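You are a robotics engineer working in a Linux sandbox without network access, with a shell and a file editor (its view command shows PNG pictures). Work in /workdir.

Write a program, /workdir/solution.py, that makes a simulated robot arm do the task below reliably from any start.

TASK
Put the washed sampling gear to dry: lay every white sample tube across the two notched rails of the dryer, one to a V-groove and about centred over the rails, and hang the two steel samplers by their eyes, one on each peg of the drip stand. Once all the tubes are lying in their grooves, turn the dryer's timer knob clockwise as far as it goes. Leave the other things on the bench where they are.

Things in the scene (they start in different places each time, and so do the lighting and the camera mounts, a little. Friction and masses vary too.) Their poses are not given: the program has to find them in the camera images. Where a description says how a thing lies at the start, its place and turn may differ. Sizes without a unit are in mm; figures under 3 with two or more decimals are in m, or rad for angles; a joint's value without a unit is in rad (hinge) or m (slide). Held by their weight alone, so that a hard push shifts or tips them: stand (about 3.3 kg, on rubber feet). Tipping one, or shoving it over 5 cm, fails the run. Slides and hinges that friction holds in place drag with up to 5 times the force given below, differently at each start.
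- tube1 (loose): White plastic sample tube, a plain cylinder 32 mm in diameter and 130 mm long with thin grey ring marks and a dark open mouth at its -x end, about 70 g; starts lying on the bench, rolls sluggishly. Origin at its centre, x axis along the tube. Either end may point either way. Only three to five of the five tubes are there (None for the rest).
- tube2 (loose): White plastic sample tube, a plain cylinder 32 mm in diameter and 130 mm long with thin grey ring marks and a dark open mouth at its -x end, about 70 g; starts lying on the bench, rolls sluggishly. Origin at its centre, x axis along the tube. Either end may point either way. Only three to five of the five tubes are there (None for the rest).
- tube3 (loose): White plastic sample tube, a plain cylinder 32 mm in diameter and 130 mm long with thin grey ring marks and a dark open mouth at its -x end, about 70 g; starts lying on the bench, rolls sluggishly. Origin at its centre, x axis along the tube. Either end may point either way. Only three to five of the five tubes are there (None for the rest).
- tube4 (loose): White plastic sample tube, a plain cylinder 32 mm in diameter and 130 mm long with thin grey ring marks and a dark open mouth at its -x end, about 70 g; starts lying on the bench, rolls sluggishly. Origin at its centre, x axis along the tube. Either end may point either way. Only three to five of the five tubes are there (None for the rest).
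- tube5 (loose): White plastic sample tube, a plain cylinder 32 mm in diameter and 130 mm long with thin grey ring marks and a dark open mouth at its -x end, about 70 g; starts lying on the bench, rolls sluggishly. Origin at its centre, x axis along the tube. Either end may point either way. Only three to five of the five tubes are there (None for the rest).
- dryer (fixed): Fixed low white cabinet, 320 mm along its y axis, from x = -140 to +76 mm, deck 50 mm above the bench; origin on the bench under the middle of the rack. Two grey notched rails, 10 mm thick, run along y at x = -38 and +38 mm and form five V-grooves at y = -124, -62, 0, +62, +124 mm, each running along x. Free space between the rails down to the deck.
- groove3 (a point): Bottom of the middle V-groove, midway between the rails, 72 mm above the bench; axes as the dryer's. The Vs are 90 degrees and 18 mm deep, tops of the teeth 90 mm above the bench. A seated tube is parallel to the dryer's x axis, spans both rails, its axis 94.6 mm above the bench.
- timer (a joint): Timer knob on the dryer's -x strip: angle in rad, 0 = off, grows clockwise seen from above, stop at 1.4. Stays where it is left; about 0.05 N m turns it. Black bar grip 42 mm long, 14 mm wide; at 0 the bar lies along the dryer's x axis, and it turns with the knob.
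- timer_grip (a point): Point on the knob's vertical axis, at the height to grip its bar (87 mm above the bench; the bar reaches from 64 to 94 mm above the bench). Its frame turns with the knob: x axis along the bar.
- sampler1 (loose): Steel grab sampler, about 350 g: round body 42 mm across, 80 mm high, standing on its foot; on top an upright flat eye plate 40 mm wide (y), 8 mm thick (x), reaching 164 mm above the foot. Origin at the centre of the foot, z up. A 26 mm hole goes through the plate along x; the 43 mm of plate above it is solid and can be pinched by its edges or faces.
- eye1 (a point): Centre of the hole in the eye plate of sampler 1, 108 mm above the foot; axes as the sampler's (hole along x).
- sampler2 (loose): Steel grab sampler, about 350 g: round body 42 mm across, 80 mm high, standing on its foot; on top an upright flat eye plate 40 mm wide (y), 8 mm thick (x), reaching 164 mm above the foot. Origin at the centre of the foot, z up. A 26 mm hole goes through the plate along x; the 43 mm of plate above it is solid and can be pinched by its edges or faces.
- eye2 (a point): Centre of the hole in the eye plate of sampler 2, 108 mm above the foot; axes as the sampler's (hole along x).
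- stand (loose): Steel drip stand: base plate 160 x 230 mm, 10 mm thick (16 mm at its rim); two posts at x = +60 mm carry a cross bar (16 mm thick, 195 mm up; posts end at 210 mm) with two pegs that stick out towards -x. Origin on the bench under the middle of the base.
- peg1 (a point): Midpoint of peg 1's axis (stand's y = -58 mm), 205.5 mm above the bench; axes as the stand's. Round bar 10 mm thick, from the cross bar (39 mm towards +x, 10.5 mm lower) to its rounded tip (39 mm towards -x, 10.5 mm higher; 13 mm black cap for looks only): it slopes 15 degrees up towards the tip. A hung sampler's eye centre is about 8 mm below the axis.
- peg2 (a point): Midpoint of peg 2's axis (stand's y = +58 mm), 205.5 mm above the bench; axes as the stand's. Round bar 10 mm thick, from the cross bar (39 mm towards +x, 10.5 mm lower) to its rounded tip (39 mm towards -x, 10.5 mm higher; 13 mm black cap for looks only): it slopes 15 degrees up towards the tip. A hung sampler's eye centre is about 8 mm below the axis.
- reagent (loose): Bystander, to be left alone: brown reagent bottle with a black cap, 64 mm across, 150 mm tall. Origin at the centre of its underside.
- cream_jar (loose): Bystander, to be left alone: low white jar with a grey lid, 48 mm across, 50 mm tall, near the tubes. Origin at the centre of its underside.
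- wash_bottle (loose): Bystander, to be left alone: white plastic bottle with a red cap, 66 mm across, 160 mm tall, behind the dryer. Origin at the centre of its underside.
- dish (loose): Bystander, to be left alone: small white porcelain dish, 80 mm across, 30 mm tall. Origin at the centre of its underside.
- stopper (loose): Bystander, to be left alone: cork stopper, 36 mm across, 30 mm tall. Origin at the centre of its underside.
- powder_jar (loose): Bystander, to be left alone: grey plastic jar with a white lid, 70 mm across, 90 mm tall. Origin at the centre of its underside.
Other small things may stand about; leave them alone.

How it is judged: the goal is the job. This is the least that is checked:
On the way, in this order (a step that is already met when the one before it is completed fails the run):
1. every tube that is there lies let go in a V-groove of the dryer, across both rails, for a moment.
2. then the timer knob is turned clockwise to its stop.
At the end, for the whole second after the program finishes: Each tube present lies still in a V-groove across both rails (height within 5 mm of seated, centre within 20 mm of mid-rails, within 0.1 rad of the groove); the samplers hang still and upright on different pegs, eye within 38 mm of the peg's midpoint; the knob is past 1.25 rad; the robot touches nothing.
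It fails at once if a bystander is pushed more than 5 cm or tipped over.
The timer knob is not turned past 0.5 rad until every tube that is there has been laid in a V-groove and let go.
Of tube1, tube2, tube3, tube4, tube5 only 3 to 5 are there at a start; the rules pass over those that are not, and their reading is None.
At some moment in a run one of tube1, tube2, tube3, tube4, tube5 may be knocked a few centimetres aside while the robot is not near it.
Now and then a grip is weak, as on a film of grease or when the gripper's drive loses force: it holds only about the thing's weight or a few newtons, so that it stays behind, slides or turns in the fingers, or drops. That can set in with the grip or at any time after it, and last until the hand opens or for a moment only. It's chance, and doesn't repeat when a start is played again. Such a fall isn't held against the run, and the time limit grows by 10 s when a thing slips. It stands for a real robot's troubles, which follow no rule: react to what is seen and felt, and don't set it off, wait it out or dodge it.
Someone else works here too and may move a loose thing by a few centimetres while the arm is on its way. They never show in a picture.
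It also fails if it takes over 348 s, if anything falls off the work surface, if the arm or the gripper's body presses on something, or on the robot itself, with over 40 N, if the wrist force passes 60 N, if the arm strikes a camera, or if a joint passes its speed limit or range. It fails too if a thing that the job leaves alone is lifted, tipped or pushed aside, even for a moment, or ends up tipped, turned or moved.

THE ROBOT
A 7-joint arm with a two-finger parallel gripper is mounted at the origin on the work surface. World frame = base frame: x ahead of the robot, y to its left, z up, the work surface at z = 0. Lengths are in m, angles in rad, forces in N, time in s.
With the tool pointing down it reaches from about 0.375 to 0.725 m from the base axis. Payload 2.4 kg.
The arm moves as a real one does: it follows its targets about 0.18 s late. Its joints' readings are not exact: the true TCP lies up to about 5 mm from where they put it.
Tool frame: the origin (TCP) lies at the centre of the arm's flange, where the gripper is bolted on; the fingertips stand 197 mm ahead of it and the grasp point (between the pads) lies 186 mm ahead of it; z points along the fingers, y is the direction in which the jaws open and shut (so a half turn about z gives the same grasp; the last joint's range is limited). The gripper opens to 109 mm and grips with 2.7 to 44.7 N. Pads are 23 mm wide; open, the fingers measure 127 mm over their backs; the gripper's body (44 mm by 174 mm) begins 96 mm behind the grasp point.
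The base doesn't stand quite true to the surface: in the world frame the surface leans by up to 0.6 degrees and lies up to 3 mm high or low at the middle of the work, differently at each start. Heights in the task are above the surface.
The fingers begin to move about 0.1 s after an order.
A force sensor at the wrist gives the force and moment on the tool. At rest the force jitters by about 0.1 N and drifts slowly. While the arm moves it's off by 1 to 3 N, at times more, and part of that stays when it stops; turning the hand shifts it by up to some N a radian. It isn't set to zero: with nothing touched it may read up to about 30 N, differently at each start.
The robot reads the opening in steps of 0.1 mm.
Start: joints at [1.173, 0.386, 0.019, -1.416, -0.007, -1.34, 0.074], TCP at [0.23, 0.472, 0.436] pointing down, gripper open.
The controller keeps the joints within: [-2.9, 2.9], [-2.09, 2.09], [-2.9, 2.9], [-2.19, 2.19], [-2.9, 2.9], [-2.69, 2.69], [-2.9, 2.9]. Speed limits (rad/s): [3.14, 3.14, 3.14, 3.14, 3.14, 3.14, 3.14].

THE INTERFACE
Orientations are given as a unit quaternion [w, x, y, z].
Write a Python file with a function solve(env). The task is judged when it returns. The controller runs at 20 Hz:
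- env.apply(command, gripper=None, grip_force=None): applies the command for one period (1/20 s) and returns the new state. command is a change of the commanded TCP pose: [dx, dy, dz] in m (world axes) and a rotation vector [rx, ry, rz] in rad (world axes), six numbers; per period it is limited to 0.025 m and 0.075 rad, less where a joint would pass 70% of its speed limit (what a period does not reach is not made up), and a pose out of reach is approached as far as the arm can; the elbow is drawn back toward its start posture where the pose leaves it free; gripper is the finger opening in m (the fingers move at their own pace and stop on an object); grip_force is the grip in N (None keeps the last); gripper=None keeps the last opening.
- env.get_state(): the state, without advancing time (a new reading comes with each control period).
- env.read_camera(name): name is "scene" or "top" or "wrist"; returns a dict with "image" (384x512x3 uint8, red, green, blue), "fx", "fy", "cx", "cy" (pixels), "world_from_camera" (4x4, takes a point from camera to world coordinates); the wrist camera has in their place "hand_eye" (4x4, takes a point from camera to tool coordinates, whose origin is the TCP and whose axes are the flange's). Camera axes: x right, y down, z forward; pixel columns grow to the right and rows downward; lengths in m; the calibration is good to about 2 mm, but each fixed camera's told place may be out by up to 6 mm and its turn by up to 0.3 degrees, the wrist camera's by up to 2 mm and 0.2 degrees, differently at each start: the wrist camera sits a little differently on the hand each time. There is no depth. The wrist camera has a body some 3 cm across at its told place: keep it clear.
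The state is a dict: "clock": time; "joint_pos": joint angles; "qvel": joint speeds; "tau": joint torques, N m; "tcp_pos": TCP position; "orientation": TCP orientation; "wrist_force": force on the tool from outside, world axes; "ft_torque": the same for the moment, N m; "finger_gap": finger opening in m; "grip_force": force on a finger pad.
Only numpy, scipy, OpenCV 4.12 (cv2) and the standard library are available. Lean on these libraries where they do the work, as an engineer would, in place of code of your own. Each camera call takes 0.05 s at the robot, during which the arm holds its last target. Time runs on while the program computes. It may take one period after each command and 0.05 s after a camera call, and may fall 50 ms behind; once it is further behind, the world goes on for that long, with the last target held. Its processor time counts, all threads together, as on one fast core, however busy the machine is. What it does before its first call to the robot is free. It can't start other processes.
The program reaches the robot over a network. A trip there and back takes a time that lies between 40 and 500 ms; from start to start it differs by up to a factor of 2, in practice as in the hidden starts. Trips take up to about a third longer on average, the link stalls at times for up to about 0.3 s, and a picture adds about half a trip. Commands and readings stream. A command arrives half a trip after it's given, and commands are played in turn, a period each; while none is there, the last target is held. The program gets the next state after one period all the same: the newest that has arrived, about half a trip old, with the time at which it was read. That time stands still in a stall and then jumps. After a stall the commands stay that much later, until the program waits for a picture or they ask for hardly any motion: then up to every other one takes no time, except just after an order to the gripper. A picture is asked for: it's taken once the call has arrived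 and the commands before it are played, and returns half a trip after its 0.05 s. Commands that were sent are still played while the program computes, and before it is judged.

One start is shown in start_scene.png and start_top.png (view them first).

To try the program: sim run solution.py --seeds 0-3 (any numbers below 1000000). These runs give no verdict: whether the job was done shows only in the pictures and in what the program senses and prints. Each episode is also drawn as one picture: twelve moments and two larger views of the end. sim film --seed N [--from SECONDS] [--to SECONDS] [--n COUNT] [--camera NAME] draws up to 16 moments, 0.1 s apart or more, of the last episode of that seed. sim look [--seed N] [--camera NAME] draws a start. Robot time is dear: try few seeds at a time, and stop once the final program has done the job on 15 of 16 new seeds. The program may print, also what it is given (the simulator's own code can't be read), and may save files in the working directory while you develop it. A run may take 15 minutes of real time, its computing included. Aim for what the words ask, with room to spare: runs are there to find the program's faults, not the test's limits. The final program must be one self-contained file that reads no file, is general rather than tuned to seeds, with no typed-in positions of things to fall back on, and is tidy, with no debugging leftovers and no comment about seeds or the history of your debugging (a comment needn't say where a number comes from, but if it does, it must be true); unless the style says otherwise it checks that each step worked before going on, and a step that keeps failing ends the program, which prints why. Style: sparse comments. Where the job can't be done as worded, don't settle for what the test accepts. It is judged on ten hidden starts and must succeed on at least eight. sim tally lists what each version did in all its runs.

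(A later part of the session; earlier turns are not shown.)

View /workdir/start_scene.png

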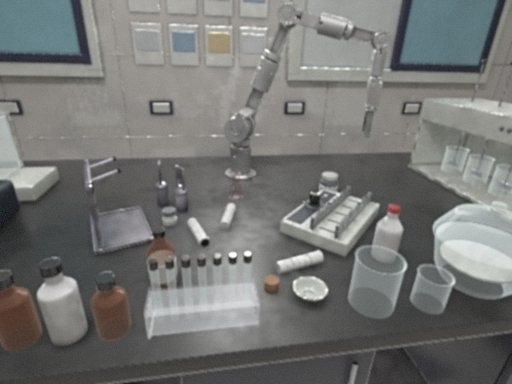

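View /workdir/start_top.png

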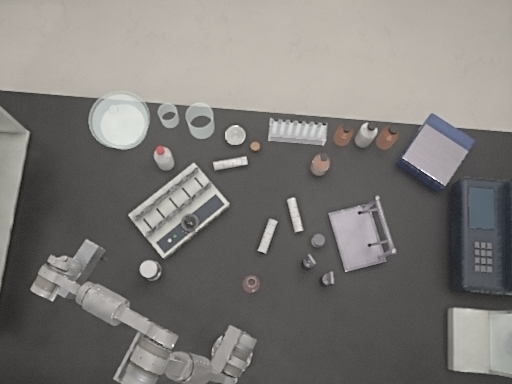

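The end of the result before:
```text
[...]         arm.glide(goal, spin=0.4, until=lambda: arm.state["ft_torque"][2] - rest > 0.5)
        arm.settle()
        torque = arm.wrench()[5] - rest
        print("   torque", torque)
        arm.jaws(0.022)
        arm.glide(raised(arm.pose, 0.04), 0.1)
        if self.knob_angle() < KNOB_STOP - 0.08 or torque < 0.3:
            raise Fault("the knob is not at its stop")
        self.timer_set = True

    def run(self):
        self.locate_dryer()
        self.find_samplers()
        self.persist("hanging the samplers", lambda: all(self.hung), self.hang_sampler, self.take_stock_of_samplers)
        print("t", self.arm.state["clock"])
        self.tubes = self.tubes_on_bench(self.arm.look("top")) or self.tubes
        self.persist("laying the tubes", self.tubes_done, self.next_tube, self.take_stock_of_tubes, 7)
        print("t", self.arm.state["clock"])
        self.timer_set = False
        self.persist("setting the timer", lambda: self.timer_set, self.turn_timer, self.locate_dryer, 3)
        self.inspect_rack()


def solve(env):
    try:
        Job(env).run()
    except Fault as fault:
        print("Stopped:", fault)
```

```bash
cd /workdir && ls && cat ed.py && cat -n vision.py
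```

```bash
cd /workdir && cat -n task.py | sed -n 1,420p
```

```bash
cd /workdir && cat -n task.py | sed -n '421,$p'
```

```text
a.png
b.png
d
dev.py
ed.py
go.sh
k.py
m.py
o.txt
pics
probe.py
show.py
solution.py
start_scene.png
start_top.png
t1.py
t10.py
t11.py
t12.py
t13.py
t14.py
t15.py
t2.py
t3.py
t4.py
t5.py
t6.py
t7.py
t8.py
t9.py
task.py
vision.py
class Ed:
    def __init__(s,f): s.f=f; s.t=open(f).read()
    def rep(s,a,b):
        assert a in s.t, a
        s.t=s.t.replace(a,b)
    def cut(s,a,b,new):
        i=s.t.index(a); j=s.t.index(b,i); s.t=s.t[:i]+new+s.t[j:]
    def save(s):
        open(s.f,'w').write(s.t); open('solution.py','w').write(open('vision.py').read()+open('task.py').read())
     1	"""Lays the sample tubes in the dryer, hangs the samplers on the drip stand and starts the timer."""
     2	from collections import deque
     3	from itertools import product
     4	
     5	import cv2
     6	import numpy as np
     7	from scipy import fft, ndimage
     8	from scipy.optimize import least_squares
     9	from scipy.spatial.transform import Rotation
    10	
    11	cv2.setNumThreads(1)
    12	
    13	GRASP, TIP = 0.186, 0.197
    14	UP = np.array([0.0, 0.0, 1.0])
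    15	
    16	
    17	def wrap(angle, period=2 * np.pi):
    18	    return (angle + period / 2) % period - period / 2
    19	
    20	
    21	def rot_z(angle):
    22	    c, s = np.cos(angle), np.sin(angle)
    23	    return np.array([[c, -s, 0], [s, c, 0], [0, 0, 1]])
    24	
    25	
    26	def to_world(pose, points):
    27	    """A pose is (x, y, z, yaw)."""
    28	    return np.asarray(points, float) @ rot_z(pose[3]).T + pose[:3]
    29	
    30	
    31	def to_local(pose, points):
    32	    return (np.asarray(points, float) - pose[:3]) @ rot_z(pose[3])
    33	
    34	
    35	def tool_rotation(state):
    36	    return Rotation.from_quat(np.roll(state["orientation"], -1))
    37	
    38	
    39	# ---------------------------------------------------------------- pictures
    40	
    41	class View:
    42	    def __init__(self, shot, state):
    43	        self.rgb = shot["image"]
    44	        self.grey = cv2.cvtColor(self.rgb, cv2.COLOR_RGB2GRAY).astype(np.float32)
    45	        self.K = np.array([[shot["fx"], 0, shot["cx"]], [0, shot["fy"], shot["cy"]], [0, 0, 1]])
    46	        self.clear = np.ones(self.grey.shape, np.uint8)
    47	        if "hand_eye" in shot:
    48	            self.tool = np.eye(4)
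    49	            self.tool[:3, :3], self.tool[:3, 3] = tool_rotation(state).as_matrix(), state["tcp_pos"]
    50	            camera = self.tool @ shot["hand_eye"]
    51	        else:
    52	            self.tool, camera = None, shot["world_from_camera"]
    53	        self.eye = camera[:3, 3]
    54	        self.P = self.K @ np.linalg.inv(camera)[:3]
    55	        if self.tool is not None:
    56	            half = state["finger_gap"] / 2
    57	            for side in (-1, 1):
    58	                self.hide([(x * w, side * (half + y), z) for x in (-1, 1) for w, z, back in
    59	                           ((0.013, TIP + 0.002, 0.011), (0.015, 0.10, 0.024)) for y in (-0.002, back)])
    60	                self.hide([(x, side * y, 0.097) for x in (-0.02, 0.020) for y in (half - 0.002, half + 0.06)])
    61	            self.hide([(x, y, 0.081) for x in (-0.02, 0.024) for y in (-0.09, 0.09)])
    62	
    63	    def hide(self, tool_points):
    64	        pixels = self.project(np.array(tool_points) @ self.tool[:3, :3].T + self.tool[:3, 3])
    65	        cv2.fillConvexPoly(self.clear, cv2.convexHull(np.int32(pixels)), 0)
    66	
    67	    def project(self, points):
    68	        h = np.asarray(points) @ self.P[:, :3].T + self.P[:, 3]
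    69	        return h[..., :2] / np.maximum(h[..., 2:], 1e-3)
    70	
    71	    def point(self, pixel, z):
    72	        ray = np.linalg.solve(self.P[:, :3], np.r_[pixel, 1])
    73	        return self.eye + ray * (z - self.eye[2]) / ray[2]
    74	
    75	    def plan(self, z, corner, size, step, image=None):
    76	        """The picture as it falls on the plane at height z (columns along x, rows along y) and where it is valid."""
    77	        H = self.P @ np.array([[step, 0, corner[0]], [0, step, corner[1]], [0, 0, z], [0, 0, 1]])
    78	        image = self.grey if image is None else image
    79	        flat = cv2.warpPerspective(image, H, size, flags=cv2.INTER_LINEAR | cv2.WARP_INVERSE_MAP,
    80	                                   borderMode=cv2.BORDER_REPLICATE)
    81	        return flat, cv2.warpPerspective(self.clear, H, size, flags=cv2.INTER_NEAREST | cv2.WARP_INVERSE_MAP)
    82	
    83	    def sample(self, pixels, image=None):
    84	        image = self.grey if image is None else image
    85	        return ndimage.map_coordinates(image, [pixels[..., 1], pixels[..., 0]], order=1, cval=0, output=np.float32)
    86	
    87	    def sees(self, points):
    88	        return self.sample(self.project(points), self.clear) > 0.99
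    89	
    90	
    91	# An edge model has one row per edge point: position, direction, and which side is the brighter (+1 left, 0 either).
    92	
    93	def line(a, b, sign=1, spacing=0.006):
    94	    a, b = np.array(a, float), np.array(b, float)
    95	    length = np.linalg.norm(b - a)
    96	    n = max(2, round(length / spacing))
    97	    along = (np.arange(n)[:, None] + 1) / (n + 1)
    98	    return np.c_[a + along * (b - a), np.tile((b - a) / length, (n, 1)), np.full(n, sign)]
    99	
   100	
   101	def rectangle(x0, x1, y0, y1, z, sign=1, spacing=0.006):
   102	    c = [(x0, y0, z), (x1, y0, z), (x1, y1, z), (x0, y1, z)]
   103	    return np.vstack([line(c[i - 1], c[i], sign, spacing) for i in range(4)])
   104	
   105	
   106	def band(x, width, length, z):
   107	    """A thin dark stripe along y."""
   108	    return np.vstack([line((x + side * width / 2, side * length / 2, z), (x + side * width / 2, -side * length / 2, z), 1, 0.002)
   109	                      for side in (-1, 1)])
   110	
   111	
   112	def arc(centre, radius, sign=1, n=16, u=(1, 0, 0), v=(0, 1, 0), span=np.pi):
   113	    t = np.linspace(-span, span, 2 * n + 1)[1::2, None]
   114	    u, v = np.array(u, float), np.array(v, float)
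   115	    return np.c_[centre + radius * (np.cos(t) * u + np.sin(t) * v), np.cos(t) * v - np.sin(t) * u, np.full(n, sign)]
   116	
   117	
   118	def unit(v):
   119	    return v / np.linalg.norm(v)
   120	
   121	
   122	def ball_outline(centre, radius, eye, sign, n=16):
   123	    towards = unit(eye - centre)
   124	    u = unit(np.cross(towards, (1, 0, 0)))
   125	    return arc(centre, radius, sign, n, u, np.cross(towards, u))
   126	
   127	
   128	def rod_outline(a, b, radius, eye, sign, spacing=0.006):
   129	    a, b = np.array(a, float), np.array(b, float)
   130	    axis = unit(b - a)
   131	    towards = eye - a - (eye - a) @ axis * axis
   132	    rise = radius / np.linalg.norm(towards)
   133	    front, side = radius * rise * unit(towards), radius * np.sqrt(1 - rise ** 2) * np.cross(axis, unit(towards))
   134	    return np.vstack([line(a + front + side, b + front + side, sign, spacing),
   135	                      line(b + front - side, a + front - side, sign, spacing)])
   136	
   137	
   138	def match(views, template, centre, half_size, step, yaws, count=1, apart=0.04, soft=6.0):
   139	    """Best poses of an edge template made of level layers, as (score, pose), by correlating gradient directions."""
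   140	    pad = int(np.abs(np.hypot(template[:, 0], template[:, 1])).max() / step) + 2
   141	    cells = np.int32(np.broadcast_to(half_size, 2) / step)
   142	    corner = centre[:2] - (cells + pad) * step
   143	    size = tuple(int(n) for n in 2 * (cells + pad) + 1)
   144	    levels, layer = np.unique(template[:, 2].round(4), return_inverse=True)
   145	    fields = []
   146	    for z in levels:
   147	        total, weight = 0, 0
   148	        for view in views:
   149	            flat, valid = view.plan(centre[2] + z, corner, size, step)
   150	            flat = cv2.GaussianBlur(flat, (0, 0), 0.8)
   151	            g = np.dstack([cv2.Sobel(flat, -1, 1, 0), cv2.Sobel(flat, -1, 0, 1)]) / 8
   152	            valid = cv2.erode(valid, np.ones((3, 3)))[..., None].astype(np.float32)
   153	            total = total + valid * g / np.sqrt((g * g).sum(2, keepdims=True) + soft ** 2)
   154	            weight = weight + valid
   155	        fields.append(total / np.maximum(weight, min(len(views), 2)))
   156	    shape = [fft.next_fast_len(n, real=True) for n in size[::-1]]
   157	    spectrum = fft.rfft2(np.dstack(fields).transpose(2, 0, 1).astype(np.float32), shape)
   158	    best, best_yaw = np.full(2 * cells[::-1] + 1, -1, np.float32), np.zeros(2 * cells[::-1] + 1)
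   159	    for yaw in yaws:
   160	        R = rot_z(yaw)[:2, :2]
   161	        at = np.int32(np.round(template[:, :2] @ R.T / step)) + pad
   162	        normal = np.c_[-template[:, 4], template[:, 3]] @ R.T * template[:, 6:] / np.abs(template[:, 6]).sum()
   163	        kernel = np.zeros((len(spectrum), 2 * pad + 1, 2 * pad + 1), np.float32)
   164	        for axis in (0, 1):
   165	            np.add.at(kernel, (2 * layer + axis, at[:, 1], at[:, 0]), normal[:, axis])
   166	        score = fft.irfft2((spectrum * fft.rfft2(kernel, shape).conj()).sum(0), shape)[:len(best), :best.shape[1]]
   167	        best_yaw[score > best] = yaw
   168	        best = np.maximum(best, score)
   169	    found = []
   170	    for _ in range(count):
   171	        _, score, _, (i, j) = cv2.minMaxLoc(best)
   172	        found.append((score, np.r_[corner + (np.array([i, j]) + pad) * step, centre[2], best_yaw[j, i]]))
   173	        cv2.circle(best, (i, j), int(apart / step), -1, -1)
   174	    return found
   175	
   176	
   177	def find_edges(view, model, pose, reach, contrast):
   178	    """Looks across each visible model edge, up to reach metres, for the step in brightness that goes with it."""
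   179	    edges = model(to_local(pose, view.eye))
   180	    edges = edges[view.sees(to_world(pose, edges[:, :3]))]
   181	    points = to_world(pose, edges[:, :3])
   182	    pixels = view.project(points)
   183	    along = view.project(to_world(pose, edges[:, :3] + 1e-4 * edges[:, 3:6])) - pixels
   184	    along /= np.linalg.norm(along, axis=1, keepdims=True)
   185	    left = np.c_[along[:, 1], -along[:, 0]]
   186	    span = max(2.0, reach * view.K[0, 0] / np.linalg.norm(to_world(pose, (0, 0, 0.1)) - view.eye))
   187	    offsets = np.arange(-int(2 * span) - 3, int(2 * span) + 4) / 2
   188	    across = pixels[:, None] + offsets[:, None] * left[:, None]
   189	    profile = sum(view.sample(across + k * along[:, None]) for k in (-1, 0, 1)) / 3
   190	    slope = ndimage.gaussian_filter1d(profile, 1.2, axis=1, order=1, mode="nearest") * 2
   191	    slope = np.where(edges[:, 6:] == 0, np.abs(slope), slope * np.sign(edges[:, 6:]))
   192	    peak = (slope >= np.roll(slope, 1, 1)) & (slope > np.roll(slope, -1, 1)) & (slope > contrast)
   193	    peak &= (np.abs(offsets) <= span) & (view.sample(across, view.clear) > 0.99)
   194	    merit = peak * np.sqrt(np.abs(slope)) * np.exp(-0.5 * (offsets / span) ** 2)
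   195	    rows = np.flatnonzero(peak.any(1))
   196	    k = merit.argmax(1)[rows]
   197	    a, b, c = (slope[rows, k + i] for i in (-1, 0, 1))
   198	    shift = offsets[k] + 0.25 * (a - c) / (a - 2 * b + c)
   199	    return edges[rows, :3], pixels[rows] + shift[:, None] * left[rows], left[rows], len(edges)
   200	
   201	
   202	def fit(views, model, pose, reaches=(0.008, 0.004, 0.002, 0.002), z_sigma=0.003, contrast=3.0):
   203	    """Refines a pose on the edges seen. Returns it with the share of the visible edge points that agree."""
   204	    pose = prior = np.array(pose, float)
   205	    slack = np.array([0.01, 0.01, z_sigma / 2, 0.2])
   206	    for reach in reaches:
   207	        seen = [find_edges(view, model, pose, reach, contrast) for view in views]
   208	
   209	        def misses(p):
   210	            return np.concatenate([((view.project(to_world(p, points)) - pixels) * left).sum(1)
   211	                                   for view, (points, pixels, left, _) in zip(views, seen)])
   212	
   213	        if len(misses(pose)) < 12:
   214	            return pose, 0.0
   215	        scale = max(0.6, reach * 250)
   216	        for _ in range(3):
   217	            weights = 1 / np.sqrt(1 + (misses(pose) / scale) ** 2)
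   218	            pose = least_squares(lambda p: np.r_[misses(p) * weights, (p - prior) / slack], pose,
   219	                                 method="lm", x_scale=(1, 1, 1, 20)).x
   220	    return pose, (np.abs(misses(pose)) < 1.3).sum() / sum(s[3] for s in seen)
   221	
   222	
   223	# ---------------------------------------------------------------- the things
   224	
   225	TUBE_RADIUS, TUBE_HALF, SEAT = 0.016, 0.065, 0.0946
   226	GROOVES = np.arange(-2, 3) * 0.062
   227	PLATE_TOP, EYE = 0.164, 0.108
   228	PEG_SLOPE = np.array([np.cos(np.radians(15)), 0, -np.sin(np.radians(15))])
   229	PEGS = [np.array([0.021, y, 0.2055]) for y in (-0.058, 0.058)]
   230	PEG_HALF = 0.0404
   231	
   232	TUBE_PLAN = rectangle(-TUBE_HALF, TUBE_HALF, -TUBE_RADIUS, TUBE_RADIUS, 0, spacing=0.004)
   233	DRYER_PLAN = np.vstack([rectangle(-0.140, 0.076, -0.160, 0.160, 0.050, spacing=0.01),
   234	                        rectangle(-0.132, -0.078, -0.146, 0.146, 0.050, -1, spacing=0.01)]
   235	                       + [rectangle(-0.024, 0.024, y - 0.0035, y + 0.0035, 0.050, -1) for y in GROOVES])
   236	STAND_BASE = rectangle(-0.080, 0.080, -0.115, 0.115, 0.016)
   237	STAND_PLAN = np.vstack([STAND_BASE, rectangle(0.052, 0.068, -0.1, 0.1, 0.195)])
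   238	STAND_CLOSE_PLAN = np.vstack([STAND_BASE] + [arc(peg - PEG_HALF * PEG_SLOPE, 0.006, -1, 40) for peg in PEGS])
   239	PLATE_PLAN = rectangle(-0.004, 0.004, -0.020, 0.020, PLATE_TOP, spacing=0.002)
   240	SAMPLER_PLAN = np.vstack([PLATE_PLAN, arc((0, 0, 0.080), 0.021, n=32)])
   241	
   242	
   243	def tube_model(eye):
   244	    """Origin at the tube's centre."""
   245	    parts = [rod_outline((-0.060, 0, 0), (0.060, 0, 0), TUBE_RADIUS, eye, 1, 0.004)]
   246	    towards = unit(eye * (0, 1, 1))
   247	    for end in (-1, 1):
   248	        if end * eye[0] < TUBE_HALF + 0.08 * eye[2]:
   249	            parts.append(arc((end * TUBE_HALF, 0, 0), TUBE_RADIUS, 1, 9, towards,
   250	                             np.cross(towards, (end, 0, 0)), span=0.9))
   251	    return np.vstack(parts)
   252	
   253	
   254	def dryer_model(eye):
   255	    return DRYER_PLAN
   256	
   257	
   258	def stand_model(eye):
   259	    passing = STAND_BASE[:, 0] + (eye[0] - STAND_BASE[:, 0]) * (0.195 - 0.016) / (eye[2] - 0.016)
   260	    parts = [STAND_BASE[np.abs(passing - 0.060) > 0.012],
   261	             rod_outline((0.060, -0.088, 0.195), (0.060, 0.088, 0.195), 0.008, eye, 0, 0.01)]
   262	    for peg in PEGS:
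   263	        parts += [ball_outline(peg - PEG_HALF * PEG_SLOPE, 0.0061, eye, -1, 32),
   264	                  rod_outline(peg - 0.03 * PEG_SLOPE, peg + 0.03 * PEG_SLOPE, 0.005, eye, 0, 0.004)]
   265	    return np.vstack(parts)
   266	
   267	
   268	def sampler_model(eye):
   269	    return SAMPLER_PLAN
```

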